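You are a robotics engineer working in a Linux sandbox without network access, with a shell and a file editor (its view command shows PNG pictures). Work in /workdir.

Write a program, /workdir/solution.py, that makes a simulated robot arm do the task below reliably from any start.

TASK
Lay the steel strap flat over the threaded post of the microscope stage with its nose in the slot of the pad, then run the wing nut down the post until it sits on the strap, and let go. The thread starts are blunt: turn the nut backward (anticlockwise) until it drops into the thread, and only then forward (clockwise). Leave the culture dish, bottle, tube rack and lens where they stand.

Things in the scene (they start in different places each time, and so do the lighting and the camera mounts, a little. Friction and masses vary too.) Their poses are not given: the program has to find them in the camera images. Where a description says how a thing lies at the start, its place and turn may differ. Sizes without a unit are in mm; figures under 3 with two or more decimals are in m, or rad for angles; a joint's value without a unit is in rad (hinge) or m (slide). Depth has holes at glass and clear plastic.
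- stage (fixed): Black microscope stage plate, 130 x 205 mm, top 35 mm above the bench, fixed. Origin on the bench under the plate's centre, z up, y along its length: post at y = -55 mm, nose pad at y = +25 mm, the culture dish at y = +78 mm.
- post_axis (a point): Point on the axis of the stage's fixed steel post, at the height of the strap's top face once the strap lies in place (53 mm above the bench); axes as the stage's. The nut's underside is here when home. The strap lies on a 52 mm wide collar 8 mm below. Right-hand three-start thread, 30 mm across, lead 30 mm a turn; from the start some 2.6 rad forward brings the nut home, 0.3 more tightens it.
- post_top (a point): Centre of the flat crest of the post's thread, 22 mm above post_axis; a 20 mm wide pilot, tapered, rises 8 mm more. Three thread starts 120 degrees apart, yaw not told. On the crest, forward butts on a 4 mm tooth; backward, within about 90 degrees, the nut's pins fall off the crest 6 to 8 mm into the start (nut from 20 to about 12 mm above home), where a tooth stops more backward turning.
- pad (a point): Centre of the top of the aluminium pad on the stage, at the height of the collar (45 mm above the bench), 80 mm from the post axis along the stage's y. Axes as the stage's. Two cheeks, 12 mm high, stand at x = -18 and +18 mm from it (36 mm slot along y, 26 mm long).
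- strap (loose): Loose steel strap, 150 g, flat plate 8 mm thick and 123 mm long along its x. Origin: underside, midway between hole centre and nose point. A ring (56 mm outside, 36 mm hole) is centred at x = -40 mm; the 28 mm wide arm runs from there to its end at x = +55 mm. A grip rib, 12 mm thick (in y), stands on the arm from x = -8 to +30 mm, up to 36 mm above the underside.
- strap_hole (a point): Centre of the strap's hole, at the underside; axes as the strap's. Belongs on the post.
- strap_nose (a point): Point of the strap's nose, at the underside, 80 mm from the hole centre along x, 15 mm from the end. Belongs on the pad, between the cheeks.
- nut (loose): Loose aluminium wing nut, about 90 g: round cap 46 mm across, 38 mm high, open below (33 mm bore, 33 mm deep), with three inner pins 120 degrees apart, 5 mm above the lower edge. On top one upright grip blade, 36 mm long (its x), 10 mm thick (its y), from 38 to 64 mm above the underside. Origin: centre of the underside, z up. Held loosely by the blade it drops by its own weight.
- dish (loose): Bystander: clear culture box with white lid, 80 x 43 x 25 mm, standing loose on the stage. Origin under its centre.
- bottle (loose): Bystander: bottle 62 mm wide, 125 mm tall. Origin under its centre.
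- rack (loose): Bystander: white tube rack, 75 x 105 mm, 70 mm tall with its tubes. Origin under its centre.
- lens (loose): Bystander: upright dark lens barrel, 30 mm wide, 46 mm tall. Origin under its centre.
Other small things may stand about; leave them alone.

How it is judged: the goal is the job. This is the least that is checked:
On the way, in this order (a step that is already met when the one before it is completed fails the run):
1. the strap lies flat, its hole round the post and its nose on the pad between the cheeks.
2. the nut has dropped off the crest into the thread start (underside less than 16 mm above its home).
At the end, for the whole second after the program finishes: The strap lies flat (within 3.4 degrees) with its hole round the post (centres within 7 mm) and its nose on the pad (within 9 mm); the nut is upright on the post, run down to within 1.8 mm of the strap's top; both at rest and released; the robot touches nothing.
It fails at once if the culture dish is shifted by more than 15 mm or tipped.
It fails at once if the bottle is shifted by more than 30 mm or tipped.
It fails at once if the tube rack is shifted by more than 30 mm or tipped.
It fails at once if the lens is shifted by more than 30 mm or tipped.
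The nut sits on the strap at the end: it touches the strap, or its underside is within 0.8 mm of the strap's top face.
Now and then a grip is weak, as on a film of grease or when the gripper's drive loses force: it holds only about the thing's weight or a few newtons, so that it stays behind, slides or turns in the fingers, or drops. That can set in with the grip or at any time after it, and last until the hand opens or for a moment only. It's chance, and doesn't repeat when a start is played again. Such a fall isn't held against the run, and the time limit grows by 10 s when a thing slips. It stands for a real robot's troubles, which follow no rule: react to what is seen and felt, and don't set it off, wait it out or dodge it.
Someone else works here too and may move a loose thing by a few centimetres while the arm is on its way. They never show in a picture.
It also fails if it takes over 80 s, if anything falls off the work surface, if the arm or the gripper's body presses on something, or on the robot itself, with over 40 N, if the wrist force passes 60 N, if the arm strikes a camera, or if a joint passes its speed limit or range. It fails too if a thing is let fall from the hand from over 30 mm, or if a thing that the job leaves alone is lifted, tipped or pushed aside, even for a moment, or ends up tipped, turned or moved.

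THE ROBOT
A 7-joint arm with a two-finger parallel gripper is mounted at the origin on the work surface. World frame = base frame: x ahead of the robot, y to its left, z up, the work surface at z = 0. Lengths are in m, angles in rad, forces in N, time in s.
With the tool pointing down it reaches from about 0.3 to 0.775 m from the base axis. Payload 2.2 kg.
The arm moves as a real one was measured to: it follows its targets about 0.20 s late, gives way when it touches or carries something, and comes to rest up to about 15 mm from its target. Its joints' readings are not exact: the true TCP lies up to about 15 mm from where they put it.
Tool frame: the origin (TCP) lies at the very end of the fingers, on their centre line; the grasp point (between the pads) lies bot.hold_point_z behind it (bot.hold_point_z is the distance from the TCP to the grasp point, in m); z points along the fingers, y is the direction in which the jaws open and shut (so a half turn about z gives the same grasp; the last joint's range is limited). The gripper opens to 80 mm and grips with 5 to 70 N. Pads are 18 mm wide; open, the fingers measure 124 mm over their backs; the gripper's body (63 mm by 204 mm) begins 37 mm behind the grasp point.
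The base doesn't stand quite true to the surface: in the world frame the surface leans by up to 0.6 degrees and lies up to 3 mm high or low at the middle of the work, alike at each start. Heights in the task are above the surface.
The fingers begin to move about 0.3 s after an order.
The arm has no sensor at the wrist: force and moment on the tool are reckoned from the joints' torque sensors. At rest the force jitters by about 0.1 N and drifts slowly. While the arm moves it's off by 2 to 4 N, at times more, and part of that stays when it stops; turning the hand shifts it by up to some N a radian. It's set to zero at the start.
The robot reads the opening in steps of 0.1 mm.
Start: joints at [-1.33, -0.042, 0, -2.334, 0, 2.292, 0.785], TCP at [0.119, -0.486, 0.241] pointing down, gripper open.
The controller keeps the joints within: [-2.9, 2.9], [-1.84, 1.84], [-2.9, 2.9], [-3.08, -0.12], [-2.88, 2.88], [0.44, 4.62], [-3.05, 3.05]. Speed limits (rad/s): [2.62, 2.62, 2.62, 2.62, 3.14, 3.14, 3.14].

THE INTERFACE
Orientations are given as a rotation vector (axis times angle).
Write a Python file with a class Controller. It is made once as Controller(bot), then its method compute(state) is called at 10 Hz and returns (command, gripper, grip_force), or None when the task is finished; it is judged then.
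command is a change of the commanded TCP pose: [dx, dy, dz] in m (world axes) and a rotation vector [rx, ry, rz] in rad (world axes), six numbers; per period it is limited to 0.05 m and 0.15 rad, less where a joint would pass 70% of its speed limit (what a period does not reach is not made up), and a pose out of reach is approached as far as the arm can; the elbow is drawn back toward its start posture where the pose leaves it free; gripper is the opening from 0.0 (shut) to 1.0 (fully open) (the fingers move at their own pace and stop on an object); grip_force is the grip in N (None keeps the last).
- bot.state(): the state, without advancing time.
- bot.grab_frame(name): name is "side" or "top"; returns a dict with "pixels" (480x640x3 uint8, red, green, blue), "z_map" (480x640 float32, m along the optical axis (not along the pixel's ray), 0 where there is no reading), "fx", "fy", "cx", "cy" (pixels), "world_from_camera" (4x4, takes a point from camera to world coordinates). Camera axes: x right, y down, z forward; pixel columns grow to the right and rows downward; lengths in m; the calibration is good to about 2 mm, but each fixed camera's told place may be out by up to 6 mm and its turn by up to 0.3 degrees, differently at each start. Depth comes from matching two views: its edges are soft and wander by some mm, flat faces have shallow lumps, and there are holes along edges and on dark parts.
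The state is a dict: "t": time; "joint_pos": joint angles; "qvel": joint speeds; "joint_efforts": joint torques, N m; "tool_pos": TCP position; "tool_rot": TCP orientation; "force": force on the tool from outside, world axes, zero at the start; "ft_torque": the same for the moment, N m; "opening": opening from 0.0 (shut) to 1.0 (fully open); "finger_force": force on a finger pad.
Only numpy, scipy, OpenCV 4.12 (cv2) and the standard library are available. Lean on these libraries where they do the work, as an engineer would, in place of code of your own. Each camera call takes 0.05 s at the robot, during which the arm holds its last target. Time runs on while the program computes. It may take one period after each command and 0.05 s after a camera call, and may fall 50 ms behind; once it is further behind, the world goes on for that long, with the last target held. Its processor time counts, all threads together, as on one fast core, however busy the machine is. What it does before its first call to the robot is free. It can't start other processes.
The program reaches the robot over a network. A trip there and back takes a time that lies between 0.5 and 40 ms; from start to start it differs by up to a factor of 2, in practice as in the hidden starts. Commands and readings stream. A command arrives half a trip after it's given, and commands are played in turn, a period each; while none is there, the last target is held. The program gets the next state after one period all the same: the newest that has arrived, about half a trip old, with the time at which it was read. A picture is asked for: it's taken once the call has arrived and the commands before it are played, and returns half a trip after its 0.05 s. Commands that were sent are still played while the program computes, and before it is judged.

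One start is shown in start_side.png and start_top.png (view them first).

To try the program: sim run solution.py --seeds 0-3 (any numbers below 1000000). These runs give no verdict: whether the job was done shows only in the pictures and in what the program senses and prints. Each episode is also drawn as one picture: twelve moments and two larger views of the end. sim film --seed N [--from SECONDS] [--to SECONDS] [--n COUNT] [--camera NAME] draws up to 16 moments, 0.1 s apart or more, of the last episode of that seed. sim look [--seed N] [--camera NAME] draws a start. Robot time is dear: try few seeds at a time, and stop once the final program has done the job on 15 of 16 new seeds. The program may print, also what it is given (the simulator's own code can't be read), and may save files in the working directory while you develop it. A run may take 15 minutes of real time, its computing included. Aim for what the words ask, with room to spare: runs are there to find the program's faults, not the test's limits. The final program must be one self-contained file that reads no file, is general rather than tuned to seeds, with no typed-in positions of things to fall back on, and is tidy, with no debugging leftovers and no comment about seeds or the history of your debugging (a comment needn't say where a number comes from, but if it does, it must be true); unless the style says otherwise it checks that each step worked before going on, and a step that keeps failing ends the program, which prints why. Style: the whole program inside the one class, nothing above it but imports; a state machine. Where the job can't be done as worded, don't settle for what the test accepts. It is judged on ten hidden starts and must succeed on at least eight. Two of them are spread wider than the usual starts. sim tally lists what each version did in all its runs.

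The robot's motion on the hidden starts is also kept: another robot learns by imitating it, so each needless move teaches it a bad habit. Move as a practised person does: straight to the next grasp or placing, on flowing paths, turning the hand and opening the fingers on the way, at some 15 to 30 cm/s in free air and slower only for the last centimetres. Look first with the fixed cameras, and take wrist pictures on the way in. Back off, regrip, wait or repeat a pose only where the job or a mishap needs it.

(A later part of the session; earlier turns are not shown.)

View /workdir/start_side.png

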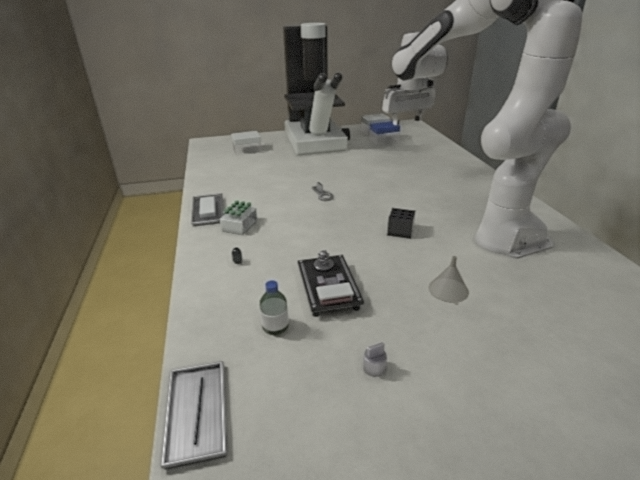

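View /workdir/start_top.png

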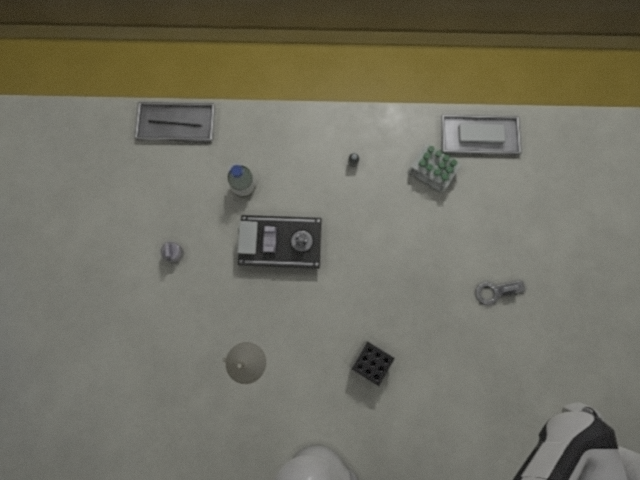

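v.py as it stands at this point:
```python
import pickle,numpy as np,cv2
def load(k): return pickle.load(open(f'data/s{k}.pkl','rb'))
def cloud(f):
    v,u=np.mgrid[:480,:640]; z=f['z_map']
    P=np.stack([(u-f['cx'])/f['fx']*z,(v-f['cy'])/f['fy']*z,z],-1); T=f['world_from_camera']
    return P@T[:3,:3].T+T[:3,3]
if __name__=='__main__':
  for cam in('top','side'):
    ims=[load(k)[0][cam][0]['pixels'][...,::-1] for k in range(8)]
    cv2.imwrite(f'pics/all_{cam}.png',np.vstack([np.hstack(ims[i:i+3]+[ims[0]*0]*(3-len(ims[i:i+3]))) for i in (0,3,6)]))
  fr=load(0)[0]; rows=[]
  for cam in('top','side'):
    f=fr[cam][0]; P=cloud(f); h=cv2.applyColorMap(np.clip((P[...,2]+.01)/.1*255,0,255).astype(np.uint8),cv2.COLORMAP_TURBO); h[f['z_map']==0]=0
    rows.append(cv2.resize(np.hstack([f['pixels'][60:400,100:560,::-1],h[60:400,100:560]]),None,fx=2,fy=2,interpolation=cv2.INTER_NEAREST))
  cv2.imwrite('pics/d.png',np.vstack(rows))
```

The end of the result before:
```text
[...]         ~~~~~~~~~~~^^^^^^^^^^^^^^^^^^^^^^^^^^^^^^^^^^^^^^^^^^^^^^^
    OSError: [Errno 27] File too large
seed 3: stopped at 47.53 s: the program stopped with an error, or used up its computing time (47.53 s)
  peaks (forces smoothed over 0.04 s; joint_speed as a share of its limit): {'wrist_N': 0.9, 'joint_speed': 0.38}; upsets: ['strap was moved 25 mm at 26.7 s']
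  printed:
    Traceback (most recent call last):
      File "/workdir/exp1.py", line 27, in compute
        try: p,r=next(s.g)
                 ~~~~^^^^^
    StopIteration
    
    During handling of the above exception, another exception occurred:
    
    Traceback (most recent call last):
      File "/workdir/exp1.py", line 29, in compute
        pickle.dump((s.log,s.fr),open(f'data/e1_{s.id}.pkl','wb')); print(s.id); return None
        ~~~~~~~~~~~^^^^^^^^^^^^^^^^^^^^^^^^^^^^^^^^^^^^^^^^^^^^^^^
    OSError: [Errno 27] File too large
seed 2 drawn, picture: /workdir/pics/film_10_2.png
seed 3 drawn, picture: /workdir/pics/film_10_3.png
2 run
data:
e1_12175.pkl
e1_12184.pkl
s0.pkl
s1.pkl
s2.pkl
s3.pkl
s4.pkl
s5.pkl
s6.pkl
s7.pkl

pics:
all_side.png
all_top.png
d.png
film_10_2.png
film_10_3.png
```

```bash
cd /workdir; ls -la data; cat > rec.py <<'E'
import pickle,glob
for fn in glob.glob('data/e1_*.pkl'):
    u=pickle._Unpickler(open(fn,'rb'))
    try: u.load()
    except Exception as e: print(repr(e))
    log=u.metastack[0][0]; 
    fr=[x for x in u.metastack[1] if isinstance(x,tuple)]
    print(len(log),len(fr))
    pickle.dump((log,fr),open(fn.replace('e1_','r1_'),'wb'))
E
python3 rec.py
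```

View /workdir/pics/film_10_2.png

```text
total 231912
drwxr-xr-x 2 agent agent     4096 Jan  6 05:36 .
drwxr-xr-x 4 agent agent     4096 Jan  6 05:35 ..
-rw-r--r-- 1 agent agent 67108864 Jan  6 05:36 e1_12175.pkl
-rw-r--r-- 1 agent agent 67108864 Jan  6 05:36 e1_12184.pkl
-rw-r--r-- 1 agent agent 12905117 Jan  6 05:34 s0.pkl
-rw-r--r-- 1 agent agent 12905117 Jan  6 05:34 s1.pkl
-rw-r--r-- 1 agent agent 12905117 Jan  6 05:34 s2.pkl
-rw-r--r-- 1 agent agent 12905117 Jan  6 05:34 s3.pkl
-rw-r--r-- 1 agent agent 12905117 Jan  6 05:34 s4.pkl
-rw-r--r-- 1 agent agent 12905117 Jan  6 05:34 s5.pkl
-rw-r--r-- 1 agent agent 12905117 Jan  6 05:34 s6.pkl
-rw-r--r-- 1 agent agent 12905117 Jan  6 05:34 s7.pkl
EOFError()
438 7
EOFError()
438 7
```

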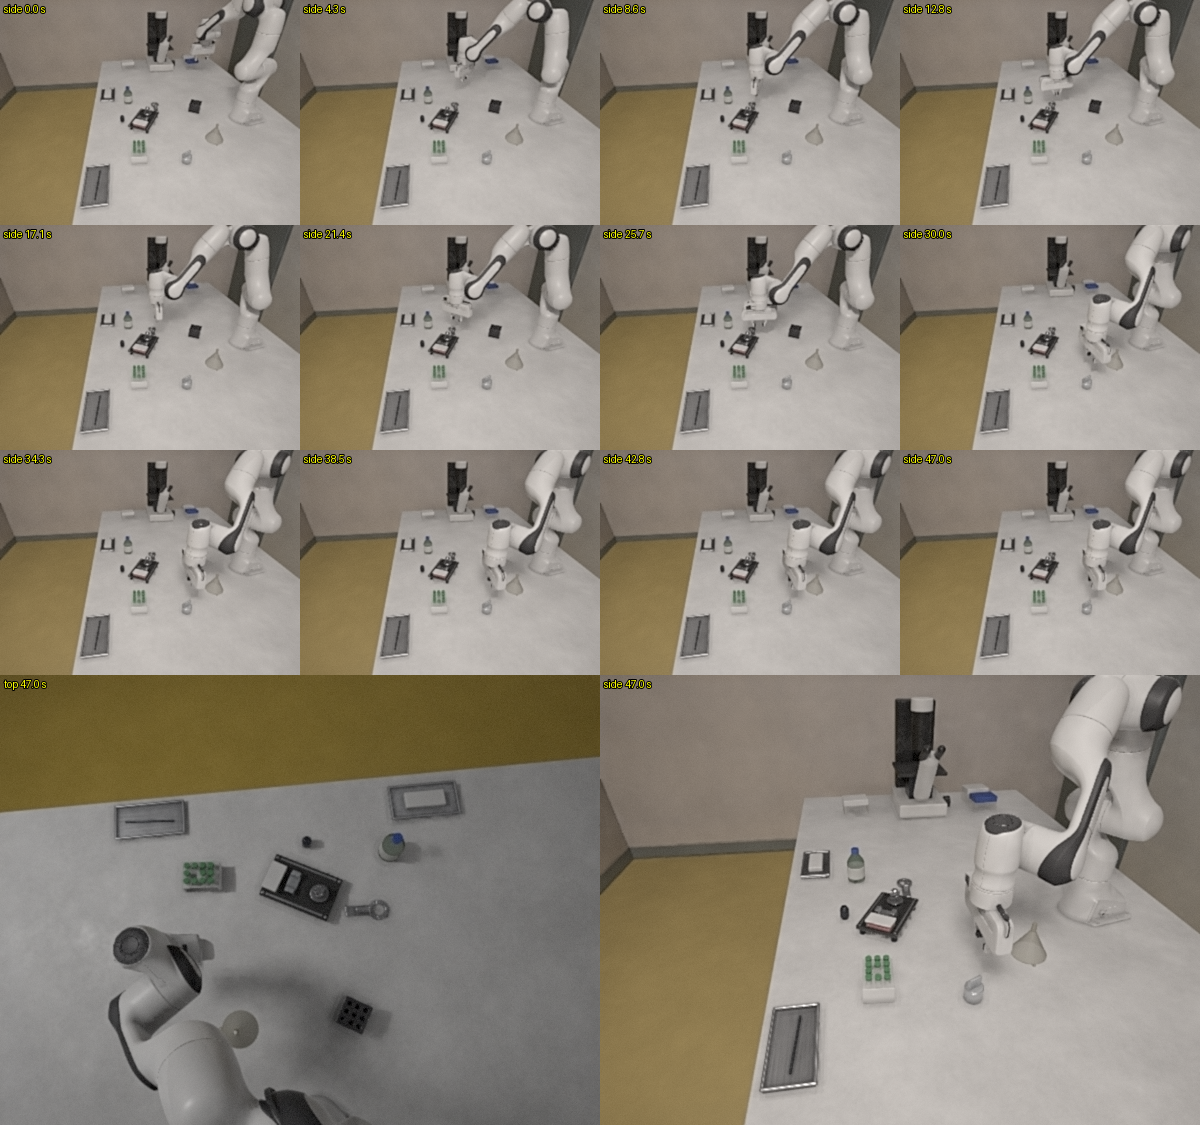

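```bash
cd /workdir; rm data/e1_*; cat > a1.py <<'E'
from v import *
from scipy.spatial.transform import Rotation as R
np.set_printoptions(precision=1,suppress=True,linewidth=200)
log,fr=pickle.load(open('data/r1_12184.pkl','rb'))
for i,(st,p,r) in enumerate(log):
    if i<70 or (i<290 and i%4==3) or (i>=288 and i%5==2):
        e=(R.from_rotvec(st['tool_rot'])*R.from_rotvec(r).inv()).as_rotvec()
        print(i,'%.2f'%st['t'],p*1e3,(st['tool_pos']-p)*1e3,e*1e3,st['force'],st['ft_torque']*100,'%.2f'%st['opening'],'q7 %.2f'%st['joint_pos'][6])
rows=[]
for cam in('side','top'):
  a=[];b=[]
  for st,F in fr[1:]:
    f=F[cam][0];T=np.linalg.inv(f['world_from_camera']);c=T[:3,:3]@(st['tool_pos']+[0,0,.04])+T[:3,3];u,v=int(c[0]/c[2]*f['fx']+f['cx']),int(c[1]/c[2]*f['fy']+f['cy']);r=53
    h=cv2.applyColorMap(np.clip((f['z_map']-c[2]+.15)/.3*255,0,255).astype(np.uint8),cv2.COLORMAP_TURBO); h[f['z_map']==0]=0
    a.append(f['pixels'][v-r:v+r,u-r:u+r,::-1]);b.append(h[v-r:v+r,u-r:u+r])
  rows+=[np.hstack(a),np.hstack(b)]
cv2.imwrite('pics/d.png',cv2.resize(np.vstack(rows),None,fx=3,fy=3,interpolation=cv2.INTER_NEAREST))
E
python3 a1.py
```

View /workdir/pics/d.png

```text
0 0.07 [ 121.7 -484.6  240.6] [-2.4 -1.1  0.6] [ 0.   0.  -3.9] [-0.  -0.  -0.1] [1.  1.2 2.3] 1.00 q7 0.79
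1 0.53 [ 128.5 -481.3  238.9] [-9.3 -4.4  2.3] [ -0.1   0.  -14.8] [ 0.  -0.2 -0. ] [-1.4  1.1 -0.9] 1.00 q7 0.79
2 0.63 [ 139.4 -476.2  236.2] [-20.   -9.4   4.9] [ -0.   0. -32.] [-0.3 -0.1  0.1] [ 0.1  2.8 -1.5] 1.00 q7 0.79
3 0.73 [ 153.7 -469.5  232.7] [-33.  -15.8   8.4] [  0.1   0.2 -52.1] [-0.4 -0.8 -0.6] [-5.   4.  -0.5] 1.00 q7 0.79
4 0.83 [ 171.  -461.4  228.5] [-45.5 -21.9  11.8] [  1.9   1.  -69.6] [-1.2 -0.7 -0.7] [-2.6 11.9 -2.7] 0.97 q7 0.79
5 0.93 [ 190.7 -452.1  223.6] [-56.1 -26.7  14.7] [  6.1   2.9 -81.1] [-1.  -1.6 -2.5] [-0.1  9.5 -1.6] 0.86 q7 0.79
6 1.03 [ 212.5 -441.8  218.3] [-64.5 -30.3  17.1] [ 10.8   5.5 -88.4] [-0.6 -1.7 -2.8] [-3.3  6.4 -0.1] 0.73 q7 0.79
7 1.13 [ 235.7 -430.9  212.6] [-70.6 -33.3  19.1] [ 11.8   7.2 -96.2] [ 0.2 -0.8 -1.8] [-1.9 -0.   1.4] 0.61 q7 0.80
8 1.23 [ 259.9 -419.5  206.7] [-75.  -35.4  20.7] [  11.4    8.4 -103.1] [-1.3 -1.6 -1.1] [-8.4  8.4 -4.5] 0.52 q7 0.81
9 1.33 [ 284.6 -407.8  200.6] [-77.9 -36.5  21.7] [  10.5    9.1 -108.1] [-0.9 -0.5 -0.9] [-0.7  7.4 -2.7] 0.50 q7 0.82
10 1.43 [ 309.4 -396.2  194.5] [-79.5 -36.7  22.4] [   9.7    9.  -111.3] [-0.3 -0.8 -1.3] [-1.4  3.7  0.4] 0.50 q7 0.84
11 1.53 [ 333.6 -384.8  188.6] [-79.8 -36.1  22.8] [   9.2    8.  -112.7] [-1.  -2.3 -1.3] [-10.9   5.3  -6.8] 0.50 q7 0.86
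12 1.63 [ 356.8 -373.9  182.9] [-79.1 -33.7  22.3] [   9.3    5.9 -112. ] [-1.8 -0.9 -1.9] [ 0.9 11.3 -7.7] 0.50 q7 0.87
13 1.73 [ 378.6 -363.6  177.5] [-77.6 -29.5  20.8] [  10.5    3.2 -109.4] [-1.3 -1.7 -0.5] [-9.6  9.6 -4.6] 0.50 q7 0.89
14 1.83 [ 398.3 -354.3  172.7] [-74.5 -24.9  19.5] [  13.1    0.1 -104.8] [-1.1 -1.3 -2. ] [ 0.1 10.5 -6. ] 0.50 q7 0.91
15 1.93 [ 415.6 -346.2  168.4] [-69.6 -20.8  18.6] [ 14.3  -1.3 -96.3] [-1.2 -0.9 -2. ] [ 1.6 11.3 -6.5] 0.50 q7 0.92
16 2.03 [ 429.9 -339.5  164.9] [-62.9 -16.8  17.4] [ 14.2  -1.2 -84.6] [-0.4 -0.6 -2.8] [ 5.4  6.4 -2.7] 0.50 q7 0.94
17 2.13 [ 440.7 -334.4  162.3] [-54.3 -12.6  15.5] [ 14.4  -0.7 -70. ] [-1.5 -1.7 -2.5] [-2.4 11.2 -9.6] 0.50 q7 0.96
18 2.23 [ 447.6 -331.1  160.6] [-43.8  -7.7  12.7] [ 14.9   0.  -52.7] [-2.1  1.3 -1.6] [14.1 16.  -6.4] 0.50 q7 0.97
19 2.33 [ 450. -330.  160.] [-31.4  -2.2   9.2] [ 16.    0.7 -32.8] [-2.  -0.  -1.6] [ 2.2 15.9 -9.1] 0.50 q7 0.98
20 2.43 [ 450. -330.  160.] [-19.4   3.    5.7] [ 17.3   0.6 -13.9] [-0.6 -0.9 -2.2] [ 0.9  5.3 -6.9] 0.50 q7 0.98
21 2.53 [ 450. -330.  160.] [-10.6   6.6   2.8] [19.3  0.  -0.9] [-1.  -0.6 -2.1] [ 3.2  7.6 -6.4] 0.50 q7 0.99
22 2.63 [ 450. -330.  160.] [-5.6  8.2  1. ] [21.  -0.8  5.7] [-1.3 -0.  -1.5] [ 4.3 10.7 -6.2] 0.50 q7 0.99
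23 2.73 [ 450. -330.  160.] [-4.1  7.6  0.1] [20.9 -0.4  6.6] [-1.8 -0.4 -2.1] [ 2.7 14.1 -6.5] 0.50 q7 0.99
24 2.83 [ 450. -330.  160.] [-4.2  6.2 -0.2] [19.5  0.3  4.8] [-1.7 -0.7 -1.7] [-4.4 14.7 -7.2] 0.50 q7 0.99
25 2.93 [ 450. -330.  160.] [-4.7  5.2 -0.1] [17.8  1.2  3.4] [-1.4 -0.8 -1.6] [-0.2 12.2 -5.2] 0.50 q7 0.99
26 3.03 [ 450. -330.  160.] [-4.8  4.8 -0.2] [16.4  2.2  3.2] [-1.1 -0.7 -1.9] [ 1.3 10.5 -5.4] 0.50 q7 0.99
27 3.13 [ 450. -330.  160.] [-4.8  4.6 -0.3] [15.   3.3  3.6] [-1.1 -0.9 -1.9] [-0.1 10.8 -6.6] 0.50 q7 0.99
28 3.23 [ 450. -330.  160.] [-4.7  4.6 -0.3] [13.7  4.4  4.1] [-1.1 -0.9 -1.8] [-0.5  7.6 -4.6] 0.50 q7 0.99
29 3.33 [ 450. -330.  160.] [-4.8  4.5 -0.5] [12.4  5.5  4.5] [-1.2 -1.  -1.7] [-1.   9.7 -5.7] 0.50 q7 0.99
30 3.43 [ 450. -330.  160.] [-4.8  4.4 -0.5] [11.2  6.4  4.7] [-1.4 -1.  -1.8] [-0.6 11.5 -7.1] 0.50 q7 0.99
31 3.53 [ 450. -330.  160.] [-4.9  4.2 -0.6] [10.   7.3  4.9] [-1.1 -1.1 -1.6] [-0.7  8.8 -4.2] 0.50 q7 0.99
32 3.63 [ 450.7 -328.3  160. ] [-5.7  2.3 -0.6] [ 8.8  8.3 -0.9] [-1.3 -1.  -2.1] [ 0.3 11.4 -5.1] 0.50 q7 0.99
33 4.10 [ 452.8 -323.6  160. ] [-7.8 -2.7 -0.8] [  6.2  10.3 -17. ] [-1.7 -0.6 -1.8] [ 1.1 13.5 -6.3] 0.50 q7 0.99
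34 4.20 [ 456.1 -316.   160. ] [-11.1 -10.1  -0.8] [  6.   10.6 -42.9] [-1.6 -0.7 -1.7] [ 1.5 12.  -6.4] 0.50 q7 0.99
35 4.30 [ 460.4 -306.1  160. ] [-14.7 -19.1  -0.8] [  5.5  10.9 -75.3] [-2.  -1.  -1.7] [-1.6 16.  -7.5] 0.50 q7 0.99
36 4.40 [ 465.6 -294.1  160. ] [-17.6 -27.9  -0.8] [   5.2   11.2 -109.5] [-3.1 -1.9 -1.3] [ -8.4  22.8 -12.1] 0.47 q7 0.99
37 4.50 [ 471.6 -280.3  160. ] [-19.3 -35.7  -0.8] [   4.9   11.3 -139.2] [-3.1 -1.7 -0.5] [ -9.4  21.3 -14.3] 0.36 q7 0.98
38 4.60 [ 478.2 -265.2  160. ] [-20.3 -42.7  -0.8] [   4.5   11.4 -163. ] [-1.9 -1.4 -0.5] [-8.5 12.7 -7.3] 0.23 q7 0.97
39 4.70 [ 485.2 -249.   160. ] [-20.6 -48.5  -0.8] [   4.7   11.2 -181.8] [-2.6 -0.7 -1.2] [-1.3 19.8 -8.8] 0.16 q7 0.96
40 4.80 [ 492.5 -232.2  160. ] [-20.5 -52.5  -1.1] [   6.2   11.6 -196.4] [-2.1  0.3 -1.3] [ 5.6 14.  -4.3] 0.15 q7 0.94
41 4.90 [ 500. -215.  160.] [-20.5 -54.7  -1.9] [   8.8   12.7 -206.7] [-2.5 -0.1 -1.6] [ 2.9 19.6 -6.6] 0.15 q7 0.92
42 5.00 [ 507.5 -197.8  160. ] [-20.3 -55.4  -2.7] [  11.6   14.  -213. ] [-2.6 -0.9 -3. ] [ 0.2 23.1 -9.1] 0.15 q7 0.90
43 5.10 [ 514.8 -181.   160. ] [-19.9 -55.   -3.1] [  14.    14.4 -215.3] [-0.5 -1.3 -1.5] [-5.6  5.8 -2.9] 0.15 q7 0.88
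44 5.20 [ 521.8 -164.8  160. ] [-19.3 -53.5  -3.3] [  16.2   14.4 -214. ] [-1.8  0.1 -2.5] [ 5.6 16.4 -3. ] 0.15 q7 0.85
45 5.30 [ 528.4 -149.7  160. ] [-18.5 -50.8  -3.1] [  18.1   13.9 -208.5] [-1.6  0.1 -1.8] [ 2.2 12.3 -3.6] 0.15 q7 0.83
46 5.40 [ 534.4 -135.9  160. ] [-17.8 -46.9  -2.8] [  19.3   13.4 -198.8] [-1.7 -1.1 -1.5] [-3.8 15.7 -7.6] 0.15 q7 0.81
47 5.50 [ 539.6 -123.9  160. ] [-17.3 -42.1  -2.5] [  19.1   13.3 -184.5] [-1.5 -1.3 -2. ] [-5.6 13.7 -6.8] 0.15 q7 0.78
48 5.60 [ 543.9 -114.   160. ] [-16.7 -36.1  -2.3] [  18.1   13.3 -165.9] [-0.9 -0.5 -2.1] [-0.4 12.2 -3.4] 0.15 q7 0.76
49 5.70 [ 547.2 -106.4  160. ] [-16.  -29.2  -2.1] [  16.9   13.3 -143.2] [-1.1 -0.2 -1.1] [-0.2 10.4 -2.9] 0.15 q7 0.75
50 5.80 [ 549.3 -101.7  160. ] [-14.8 -21.3  -1.9] [  15.6   12.9 -116.5] [-0.8 -1.1 -1.4] [-4.1  8.6 -6.1] 0.15 q7 0.73
51 5.90 [ 550. -100.  160.] [-12.3 -12.6  -1.1] [ 14.2  11.3 -85.7] [-2.  -0.4 -2.5] [ 1.  21.1 -4.9] 0.15 q7 0.71
52 6.00 [ 550. -100.  160.] [-9.5 -4.5 -0.1] [ 13.4   8.8 -57. ] [-2.2  0.1 -2.1] [ 3.3 19.6 -3.2] 0.15 q7 0.70
53 6.10 [ 550. -100.  160.] [-7.3  1.2  0.6] [ 13.2   6.8 -37. ] [-1.8  0.8 -1.7] [ 9.4 18.2  2.1] 0.15 q7 0.69
54 6.20 [ 550. -100.  160.] [-6.1  4.2  0.9] [ 12.9   5.9 -25.8] [-1.9  0.8 -1. ] [ 8.3 17.3 -0.2] 0.15 q7 0.69
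55 6.30 [ 550. -100.  160.] [-5.8  4.4  0.7] [ 11.6   6.1 -20.9] [-1.9  0.3 -0.6] [ 3.4 13.3 -0.3] 0.15 q7 0.68
56 6.40 [ 550. -100.  160.] [-5.9  3.2  0.4] [  9.8   6.7 -19. ] [-2.   0.7 -0.9] [ 7.  19.7 -0.4] 0.15 q7 0.68
57 6.50 [ 550. -100.  160.] [-6.   2.2  0.2] [  8.    7.3 -17.7] [-2.1  0.8 -0.5] [ 5.3 15.1  0.4] 0.15 q7 0.68
58 6.60 [ 550. -100.  160.] [-6.   1.6  0. ] [  6.1   7.8 -16.7] [-2.   1.  -0.1] [ 7.5 12.8  2.6] 0.15 q7 0.67
59 6.70 [ 550. -100.  160.] [-6.   1.5 -0.1] [  4.3   8.2 -15.6] [-2.1  1.1  0.2] [ 8.7 13.   3.6] 0.15 q7 0.67
60 6.80 [ 550. -100.  160.] [-5.9  1.4 -0.2] [  2.6   8.7 -14.6] [-2.2  1.   0.1] [ 8.7 12.7  4.5] 0.15 q7 0.67
61 6.90 [ 550. -100.  160.] [-5.9  1.3 -0.2] [  0.9   9.  -13.7] [-2.3  1.1 -0. ] [10.  12.7  1.9] 0.15 q7 0.67
62 7.00 [ 550. -100.  160.] [-5.8  1.1 -0.3] [ -0.8   9.3 -12.9] [-2.4  1.   0.2] [10.1 14.3  2.7] 0.15 q7 0.67
63 7.10 [ 550. -100.  160.] [-5.8  0.8 -0.4] [ -2.3   9.6 -12. ] [-2.6  0.7  0.1] [ 6.1 15.2  0.7] 0.15 q7 0.67
64 7.20 [ 550. -100.  160.] [-5.8  0.6 -0.5] [-3.8 10.1 -5.5] [-2.3  0.7  0.2] [ 5.7 13.2  2. ] 0.15 q7 0.67
65 7.66 [ 550. -100.  160.] [-5.8  0.3 -0.6] [-7.  10.8 12.8] [-2.4  0.5 -0.2] [ 5.7 16.7 -1.7] 0.15 q7 0.67
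66 7.76 [ 550. -100.  160.] [-5.8  0.1 -0.6] [-7.1 10.9 38.8] [-2.5  0.6 -0.2] [ 8.1 17.9 -1.1] 0.15 q7 0.67
67 7.86 [ 550. -100.  160.] [-5.9 -0.4 -0.7] [-8.  11.4 72.8] [-2.4  0.5 -0.4] [ 8.3 16.3  1.5] 0.15 q7 0.67
68 7.96 [ 550. -100.  160.] [-6.  -1.3 -0.7] [ -9.4  12.  112.9] [-2.2  0.5 -0.4] [ 6.1 16.1  0.5] 0.15 q7 0.67
69 8.06 [ 550. -100.  160.] [-6.1 -2.2 -0.8] [-10.2  12.6 146.5] [-2.4  0.2 -0.2] [ 6.1 16.6 -1.5] 0.15 q7 0.68
71 8.26 [ 550. -100.  160.] [-6.1 -2.6 -1. ] [-10.3  13.3 191.2] [-2.5 -0.1 -1.4] [ 5.1 19.1 -2.3] 0.15 q7 0.74
75 8.66 [ 550. -100.  160.] [-6.  -2.2 -1.3] [ -9.9  14.3 223.8] [-1.7  0.6 -2.4] [13.  17.6 -0.6] 0.15 q7 0.93
79 9.06 [ 550. -100.  160.] [-6.1 -2.2 -1.5] [-10.   14.8 189.9] [-1.5  1.2 -1.9] [18.2 12.2 -0.7] 0.15 q7 1.16
83 9.46 [ 550. -100.  160.] [-6.1 -2.1 -1.7] [-10.6  14.6  90.7] [-2.3  0.2 -2. ] [13.9 15.7 -6.9] 0.15 q7 1.33
87 9.86 [ 550. -100.  160.] [-6.1 -2.1 -1.7] [-11.   14.3  27. ] [-1.7  0.2 -1.4] [ 9.7 10.2 -3.6] 0.15 q7 1.39
91 10.26 [ 550. -100.  160.] [-6.1 -2.2 -1.6] [-10.8  14.2  23.8] [-1.5  0.1 -1.1] [10.1  9.3 -5.4] 0.15 q7 1.40
95 10.66 [ 550. -100.  160.] [-6.1 -2.2 -1.7] [-10.8  14.3  23.7] [-1.5  0.2 -1.1] [ 9.4  8.1 -4.2] 0.15 q7 1.40
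99 11.43 [ 550. -100.  160.] [-6.1 -2.3 -1.7] [-10.2  14.7  96.9] [-1.6  0.3 -1.4] [11.5 10.1 -5. ] 0.15 q7 1.40
103 11.82 [ 550. -100.  160.] [-6.2 -2.3 -1.7] [ -9.3  15.1 186.2] [-1.9 -0.3 -2.1] [ 9.8 12.3 -7.4] 0.15 q7 1.50
107 12.22 [ 550. -100.  160.] [-6.1 -2.2 -1.7] [ -9.   15.3 216.3] [-1.1 -0.1 -2.1] [11.1  3.6 -5.2] 0.15 q7 1.70
111 12.62 [ 550. -100.  160.] [-6.1 -2.  -1.6] [ -9.1  15.  183.6] [-0.2 -0.2 -2.7] [14.  -4.1 -0.3] 0.15 q7 1.91
115 13.03 [ 550. -100.  160.] [-6.  -1.9 -1.5] [-9.6 14.3 88.1] [-0.5 -0.2 -2.5] [12.8 -2.  -4. ] 0.15 q7 2.09
119 13.43 [ 550. -100.  160.] [-6.  -1.9 -1.5] [-10.   13.9  26.4] [-0.7 -0.4 -2.7] [10.5 -5.7 -3. ] 0.15 q7 2.15
123 13.82 [ 550. -100.  160.] [-6.  -2.  -1.5] [-10.   13.9  22.5] [-0.5 -0.4 -2.6] [11.8 -4.6 -2.7] 0.15 q7 2.15
127 14.22 [ 550. -100.  160.] [-6.  -2.  -1.5] [-10.   13.9  21.6] [-0.4 -0.2 -2.6] [12.4 -5.3 -1.7] 0.15 q7 2.15
131 14.99 [ 550. -100.  160.] [-5.8 -0.7 -1.5] [ -10.7   13.  -140.6] [-1.2 -0.3 -2.9] [11.5  0.1 -5.2] 0.15 q7 2.15
135 15.39 [ 550. -100.  160.] [-5.3  2.4 -1.7] [  -5.    12.1 -343.5] [-0.2 -1.3 -1.4] [-1.  -3.4 -2.1] 0.49 q7 1.97
139 15.79 [ 550. -100.  160.] [-5.1  3.3 -1.6] [   6.3   12.2 -411.2] [ 1.3 -1.1 -1. ] [ -3.2 -10.    4.4] 0.50 q7 1.57
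143 16.19 [ 550. -100.  160.] [-5.   3.5 -1.4] [   9.9   11.4 -346.1] [-1.6 -1.4 -1.2] [-3.7 13.2 -8.4] 0.50 q7 1.12
147 16.59 [ 550. -100.  160.] [-4.9  3.5 -1. ] [  11.     9.7 -151.4] [-3.  -0.2 -2.5] [ 3.  27.9 -3.3] 0.50 q7 0.77
151 16.99 [ 550. -100.  160.] [-4.9  3.4 -1. ] [ 11.6   8.9 -26. ] [-4.  -0.6 -2.1] [-1.6 34.  -5.9] 0.50 q7 0.65
155 17.39 [ 550. -100.  160.] [-4.9  3.5 -1. ] [ 11.7   8.9 -18.4] [-3.7 -0.2 -1.8] [ 1.3 31.2 -3.8] 0.50 q7 0.64
159 17.79 [ 550. -100.  160.] [-5.1  2.1 -1. ] [ 10.3   9.2 -17.6] [-3.3  0.2 -1.7] [ 4.4 29.5 -3.7] 0.50 q7 0.64
163 18.56 [ 550. -100.  160.] [-5.2  1.9 -1.2] [  7.2  10.1 -92.2] [-2.6 -0.3 -1.6] [-1.1 22.5 -2.9] 0.50 q7 0.63
167 18.96 [ 550. -100.  160.] [-5.1  2.  -1.1] [   6.6   10.4 -185.2] [-2.2 -0.  -1.8] [-1.9 21.3 -1.4] 0.50 q7 0.53
171 19.36 [ 550. -100.  160.] [-5.1  1.9 -1.1] [   6.4   10.3 -217.7] [-3.3 -1.3 -0.4] [-7.6 23.6 -5.1] 0.50 q7 0.32
175 19.76 [ 550. -100.  160.] [-4.8  3.  -1. ] [   7.    10.  -184.4] [-2.4 -1.6 -1.1] [-12.1  22.2  -3. ] 0.50 q7 0.09
179 20.16 [ 550. -100.  160.] [-4.7  3.3 -0.9] [  8.8   9.2 -85.6] [-3. -1. -1.] [-7.1 23.4  3.3] 0.50 q7 -0.09
183 20.56 [ 550. -100.  160.] [-4.7  3.3 -0.9] [  9.1   9.  -21.1] [-4.1 -1.  -1.7] [-12.4  32.8   6. ] 0.50 q7 -0.16
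187 20.96 [ 550. -100.  160.] [-4.7  3.3 -0.9] [  9.1   8.9 -16.6] [-4.1 -1.1 -1.5] [-11.   32.1   6.1] 0.50 q7 -0.16
191 21.36 [ 550. -100.  160.] [-4.9  1.8 -0.9] [  7.9   9.2 -16.1] [-4.  -1.2 -1.1] [-11.6  29.3   4.9] 0.50 q7 -0.16
195 22.12 [ 550. -100.  160.] [-4.9  1.6 -1. ] [  5.2   9.9 -88.1] [-3.8 -1.6 -1.3] [-13.   30.6   2.9] 0.50 q7 -0.17
199 22.52 [ 550. -100.  160.] [-4.9  1.7 -1. ] [   4.7   10.  -177.7] [-3.5 -1.8 -0.6] [-15.   27.8   4.1] 0.50 q7 -0.27
203 22.93 [ 550. -100.  160.] [-4.9  1.7 -1. ] [   4.5   10.1 -209.1] [-2.2 -1.5 -1. ] [-14.3  18.8   4.5] 0.50 q7 -0.47
207 23.32 [ 550. -100.  160.] [-4.7  2.9 -1. ] [   5.3   10.  -177.1] [-1.2 -2.2 -1.5] [-22.   12.8   1.6] 0.50 q7 -0.69
211 23.73 [ 550. -100.  160.] [-4.6  3.1 -0.9] [  7.1   9.3 -82.2] [-2.2 -2.  -1.8] [-22.7  16.1   7.2] 0.50 q7 -0.86
215 24.12 [ 550. -100.  160.] [-4.6  3.1 -0.9] [  7.4   9.1 -20. ] [-2.9 -2.  -1.2] [-21.   22.5  10.1] 0.50 q7 -0.93
219 24.52 [ 550. -100.  160.] [-4.6  3.1 -0.9] [  7.4   9.1 -15.8] [-3.1 -2.1 -1.1] [-20.2  22.1  10.8] 0.50 q7 -0.93
223 24.93 [ 550. -100.  160.] [-4.9  1.8 -0.9] [  6.8   9.3 -15.3] [-3.3 -1.8 -1.4] [-20.6  24.5  11.8] 0.50 q7 -0.93
227 25.68 [539.6 -58.4 160. ] [  5.8 -38.3  -1. ] [ 5.1  9.6 68.8] [-3.5 -2.9 -1.1] [-28.8  24.   12.4] 0.50 q7 -0.93
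231 26.08 [514.8  40.8 160. ] [ 28.8 -86.6  -6.5] [  6.4  17.6 178.2] [-3.3 -3.2 -2.7] [-36.1  20.9  11.4] 0.50 q7 -0.76
235 26.48 [485.2 159.2 160. ] [ 33.4 -93.7  -6.7] [  7.9  20.  210.7] [-2.  -1.9 -2.4] [-19.6  17.7   5.2] 0.50 q7 -0.36
239 26.88 [460.4 258.4 160. ] [ 22.6 -74.2  -4.6] [ 10.4  20.6 174.7] [-1.9 -3.1 -0.5] [-21.4   9.8  -1.6] 0.50 q7 0.11
243 27.28 [450. 300. 160.] [  1.  -30.1   1. ] [13.3  8.1 75.3] [-4.  -2.4 -2. ] [-17.3  33.3   1.7] 0.50 q7 0.47
247 27.68 [450. 300. 160.] [-5.3 -1.  -0.2] [17.4  5.1 12.8] [-3.8 -2.3 -2.8] [-19.2  35.7   2.5] 0.50 q7 0.58
251 28.08 [450. 300. 160.] [-2.7 -3.5 -0.9] [13.3  3.   7.3] [-4.  -3.1 -2.4] [-26.2  35.2  -1.2] 0.50 q7 0.58
255 28.48 [450. 300. 160.] [-2.5 -3.5 -1.1] [9.6 0.7 8.6] [-3.8 -3.  -2.3] [-22.4  34.7  -1. ] 0.50 q7 0.58
259 29.25 [450. 300. 160.] [-2.  -4.2 -1.2] [ 6.1 -1.6 88.5] [-3.9 -2.5 -2.5] [-21.2  35.6   0.3] 0.50 q7 0.59
263 29.65 [450. 300. 160.] [-1.5 -4.9 -1.4] [  1.2  -4.1 185.4] [-2.4 -1.4 -1.6] [-7.1 23.3  1.8] 0.50 q7 0.69
267 30.05 [450. 300. 160.] [-1.  -5.5 -1.6] [ -5.   -6.9 219.9] [-2.  -0.4 -0. ] [ 2.5 15.4 -0.3] 0.50 q7 0.89
271 30.45 [450. 300. 160.] [-0.7 -6.1 -1.8] [-10.   -9.4 188.6] [-2.  -1.3 -1.8] [-1.1 22.6 -3.3] 0.50 q7 1.12
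275 30.85 [450. 300. 160.] [-0.7 -6.1 -1.8] [-10.   -9.9  89.6] [-3.1 -0.2 -1. ] [ 6.1 27.  -3.4] 0.50 q7 1.30
279 31.25 [450. 300. 160.] [-0.7 -6.2 -1.8] [ -9.6 -10.1  26. ] [-2.3 -0.1 -1. ] [ 6.2 19.  -3.2] 0.50 q7 1.36
283 31.65 [450. 300. 160.] [-0.7 -6.2 -1.8] [ -9.5 -10.1  22.8] [-2.4 -0.  -1. ] [ 6.7 21.3 -1.8] 0.50 q7 1.36
287 32.05 [450. 300. 160.] [-0.7 -6.2 -1.9] [ -9.5 -10.   22.6] [-2.3 -0.  -1. ] [ 6.  21.3 -2.4] 0.50 q7 1.36
292 32.92 [451. 300. 160.] [-1.3 -6.  -1.5] [ -9.  -10.9  22.4] [-2.1 -0.2 -0.8] [ 6.5 19.4 -3. ] 0.50 q7 1.36
297 33.42 [451. 300. 160.] [-1.2 -6.  -1.4] [ -8.9 -11.   22.4] [-2.1 -0.1 -0.6] [ 5.8 19.5 -3.3] 0.50 q7 1.36
302 33.92 [453. 300. 160.] [-1.8 -5.8 -1. ] [ -8.2 -12.5  21.4] [-2.   0.1 -1.2] [ 7.3 19.5 -1.5] 0.50 q7 1.36
307 34.42 [453. 300. 160.] [-1.5 -5.6 -1.3] [ -8.3 -12.4  21.3] [-1.9  0.3 -1.1] [ 9.3 19.6 -0.7] 0.50 q7 1.36
312 34.92 [457. 300. 160.] [-2.3 -5.2 -0.9] [ -7.2 -15.1  18.8] [-1.6 -0.1 -1.2] [ 4.6 18.9 -2.3] 0.50 q7 1.36
317 35.42 [457. 300. 160.] [-1.5 -4.9 -1.5] [ -7.3 -14.9  18.5] [-2.1 -0.4 -1.3] [ 4.5 21.1 -2.3] 0.50 q7 1.36
322 35.92 [455. 300. 160.] [ 0.5 -4.9 -1.5] [ -7.3 -14.9  18.5] [-1.9 -0.3 -1.2] [ 4.7 21.  -3.6] 0.50 q7 1.36
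327 36.42 [455. 300. 160.] [ 0.5 -4.9 -1.5] [ -7.3 -14.9  18.6] [-1.9 -0.3 -1.3] [ 5.3 20.7 -2.8] 0.50 q7 1.36
332 36.92 [450. 300. 160.] [ 4.9 -4.4 -1.5] [ -7.9 -14.2  19.8] [-2.2 -0.5 -1.3] [ 5.  21.  -1.8] 0.50 q7 1.36
337 37.42 [450. 300. 160.] [ 4.8 -4.2 -1.6] [ -7.9 -14.   20.3] [-1.8 -0.4 -1.1] [ 4.3 18.4 -1.7] 0.50 q7 1.36
342 37.92 [450. 301. 160.] [ 4.5 -4.7 -1.6] [ -7.9 -14.1  21. ] [-2.  -0.3 -1.2] [ 7.1 21.1 -3.3] 0.50 q7 1.36
347 38.42 [450. 301. 160.] [ 4.4 -4.7 -1.6] [ -7.9 -14.   21.1] [-2.  -0.3 -1.2] [ 4.6 20.9 -3.2] 0.50 q7 1.36
352 38.92 [450. 303. 160.] [ 3.6 -5.4 -1.6] [ -7.8 -14.1  21.1] [-2.4 -0.5 -1.5] [ 6.6 23.5 -4.9] 0.50 q7 1.37
357 39.42 [450. 303. 160.] [ 3.5 -5.2 -1.6] [ -7.9 -14.   21.1] [-2.2 -0.2 -1.2] [ 6.9 22.1 -1.6] 0.50 q7 1.37
362 39.92 [450. 307. 160.] [ 2.  -6.9 -1.6] [ -7.8 -14.1  20.9] [-2.8 -0.5 -0.6] [ 3.5 23.9 -5.1] 0.50 q7 1.37
367 40.42 [450. 307. 160.] [ 1.6 -6.4 -1.5] [ -7.7 -14.2  21.1] [-2.9 -1.  -0.8] [ 0.6 24.2 -8.5] 0.50 q7 1.37
372 40.92 [450. 305. 160.] [ 1.6 -4.4 -1.6] [ -7.8 -14.1  21. ] [-2.8 -0.8 -0.8] [ 1.  24.4 -5.8] 0.50 q7 1.37
377 41.42 [450. 305. 160.] [ 1.6 -4.4 -1.6] [ -7.8 -14.1  21. ] [-2.8 -1.  -0.8] [ 1.6 23.9 -5. ] 0.50 q7 1.37
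382 41.92 [450. 300. 160.] [ 2.4 -0.6 -1.6] [ -8.3 -14.3  18.5] [-2.9 -0.9 -0.3] [ 1.2 22.3 -6.1] 0.50 q7 1.37
387 42.42 [450. 300. 160.] [ 2.5 -0.9 -1.6] [ -8.4 -14.4  18.1] [-3.  -1.  -0.3] [-0.1 24.4 -6. ] 0.50 q7 1.37
392 42.92 [450. 300. 161.] [ 2.5 -0.9 -2.6] [ -8.6 -14.1  18.1] [-3.1 -0.9 -0.6] [ 0.7 24.9 -7.3] 0.50 q7 1.37
397 43.42 [450. 300. 161.] [ 2.5 -0.9 -2.6] [ -8.7 -14.   18.1] [-3.1 -1.  -0.6] [ 1.  25.  -6.8] 0.50 q7 1.37
402 43.92 [450. 300. 163.] [ 2.3 -1.  -4.7] [ -9.2 -13.2  18. ] [-3.3 -0.7 -0.6] [ 1.3 25.8 -6. ] 0.50 q7 1.37
407 44.42 [450. 300. 163.] [ 2.3 -1.  -4.7] [ -9.2 -13.2  18.1] [-3.3 -0.8 -0.6] [ 0.1 27.3 -5.1] 0.50 q7 1.37
412 44.92 [450. 300. 167.] [ 2.  -1.3 -8.7] [-10.2 -11.8  18. ] [-3.3 -0.6 -0.6] [ 4.  26.1 -5.4] 0.50 q7 1.37
417 45.42 [450. 300. 167.] [ 2.  -1.3 -8.6] [-10.2 -11.8  18. ] [-3.3 -0.6 -0.7] [ 4.2 27.4 -3.8] 0.50 q7 1.37
422 45.92 [450. 300. 165.] [ 2.  -1.3 -6.6] [-10.2 -11.7  18. ] [-3.4 -0.6 -0.7] [ 5.4 28.1 -5.5] 0.50 q7 1.37
427 46.42 [450. 300. 165.] [ 2.  -1.3 -6.6] [-10.2 -11.7  18. ] [-3.3 -0.6 -0.7] [ 4. 27. -4.] 0.50 q7 1.37
432 46.92 [450. 300. 160.] [ 2.  -1.3 -1.6] [-10.2 -11.8  18. ] [-3.3 -0.6 -0.7] [ 3.  28.3 -4.8] 0.50 q7 1.37
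437 47.42 [450. 300. 160.] [ 2.  -1.3 -1.6] [-10.2 -11.7  18.1] [-3.3 -0.7 -0.7] [ 3.3 26.3 -4.5] 0.50 q7 1.37
```

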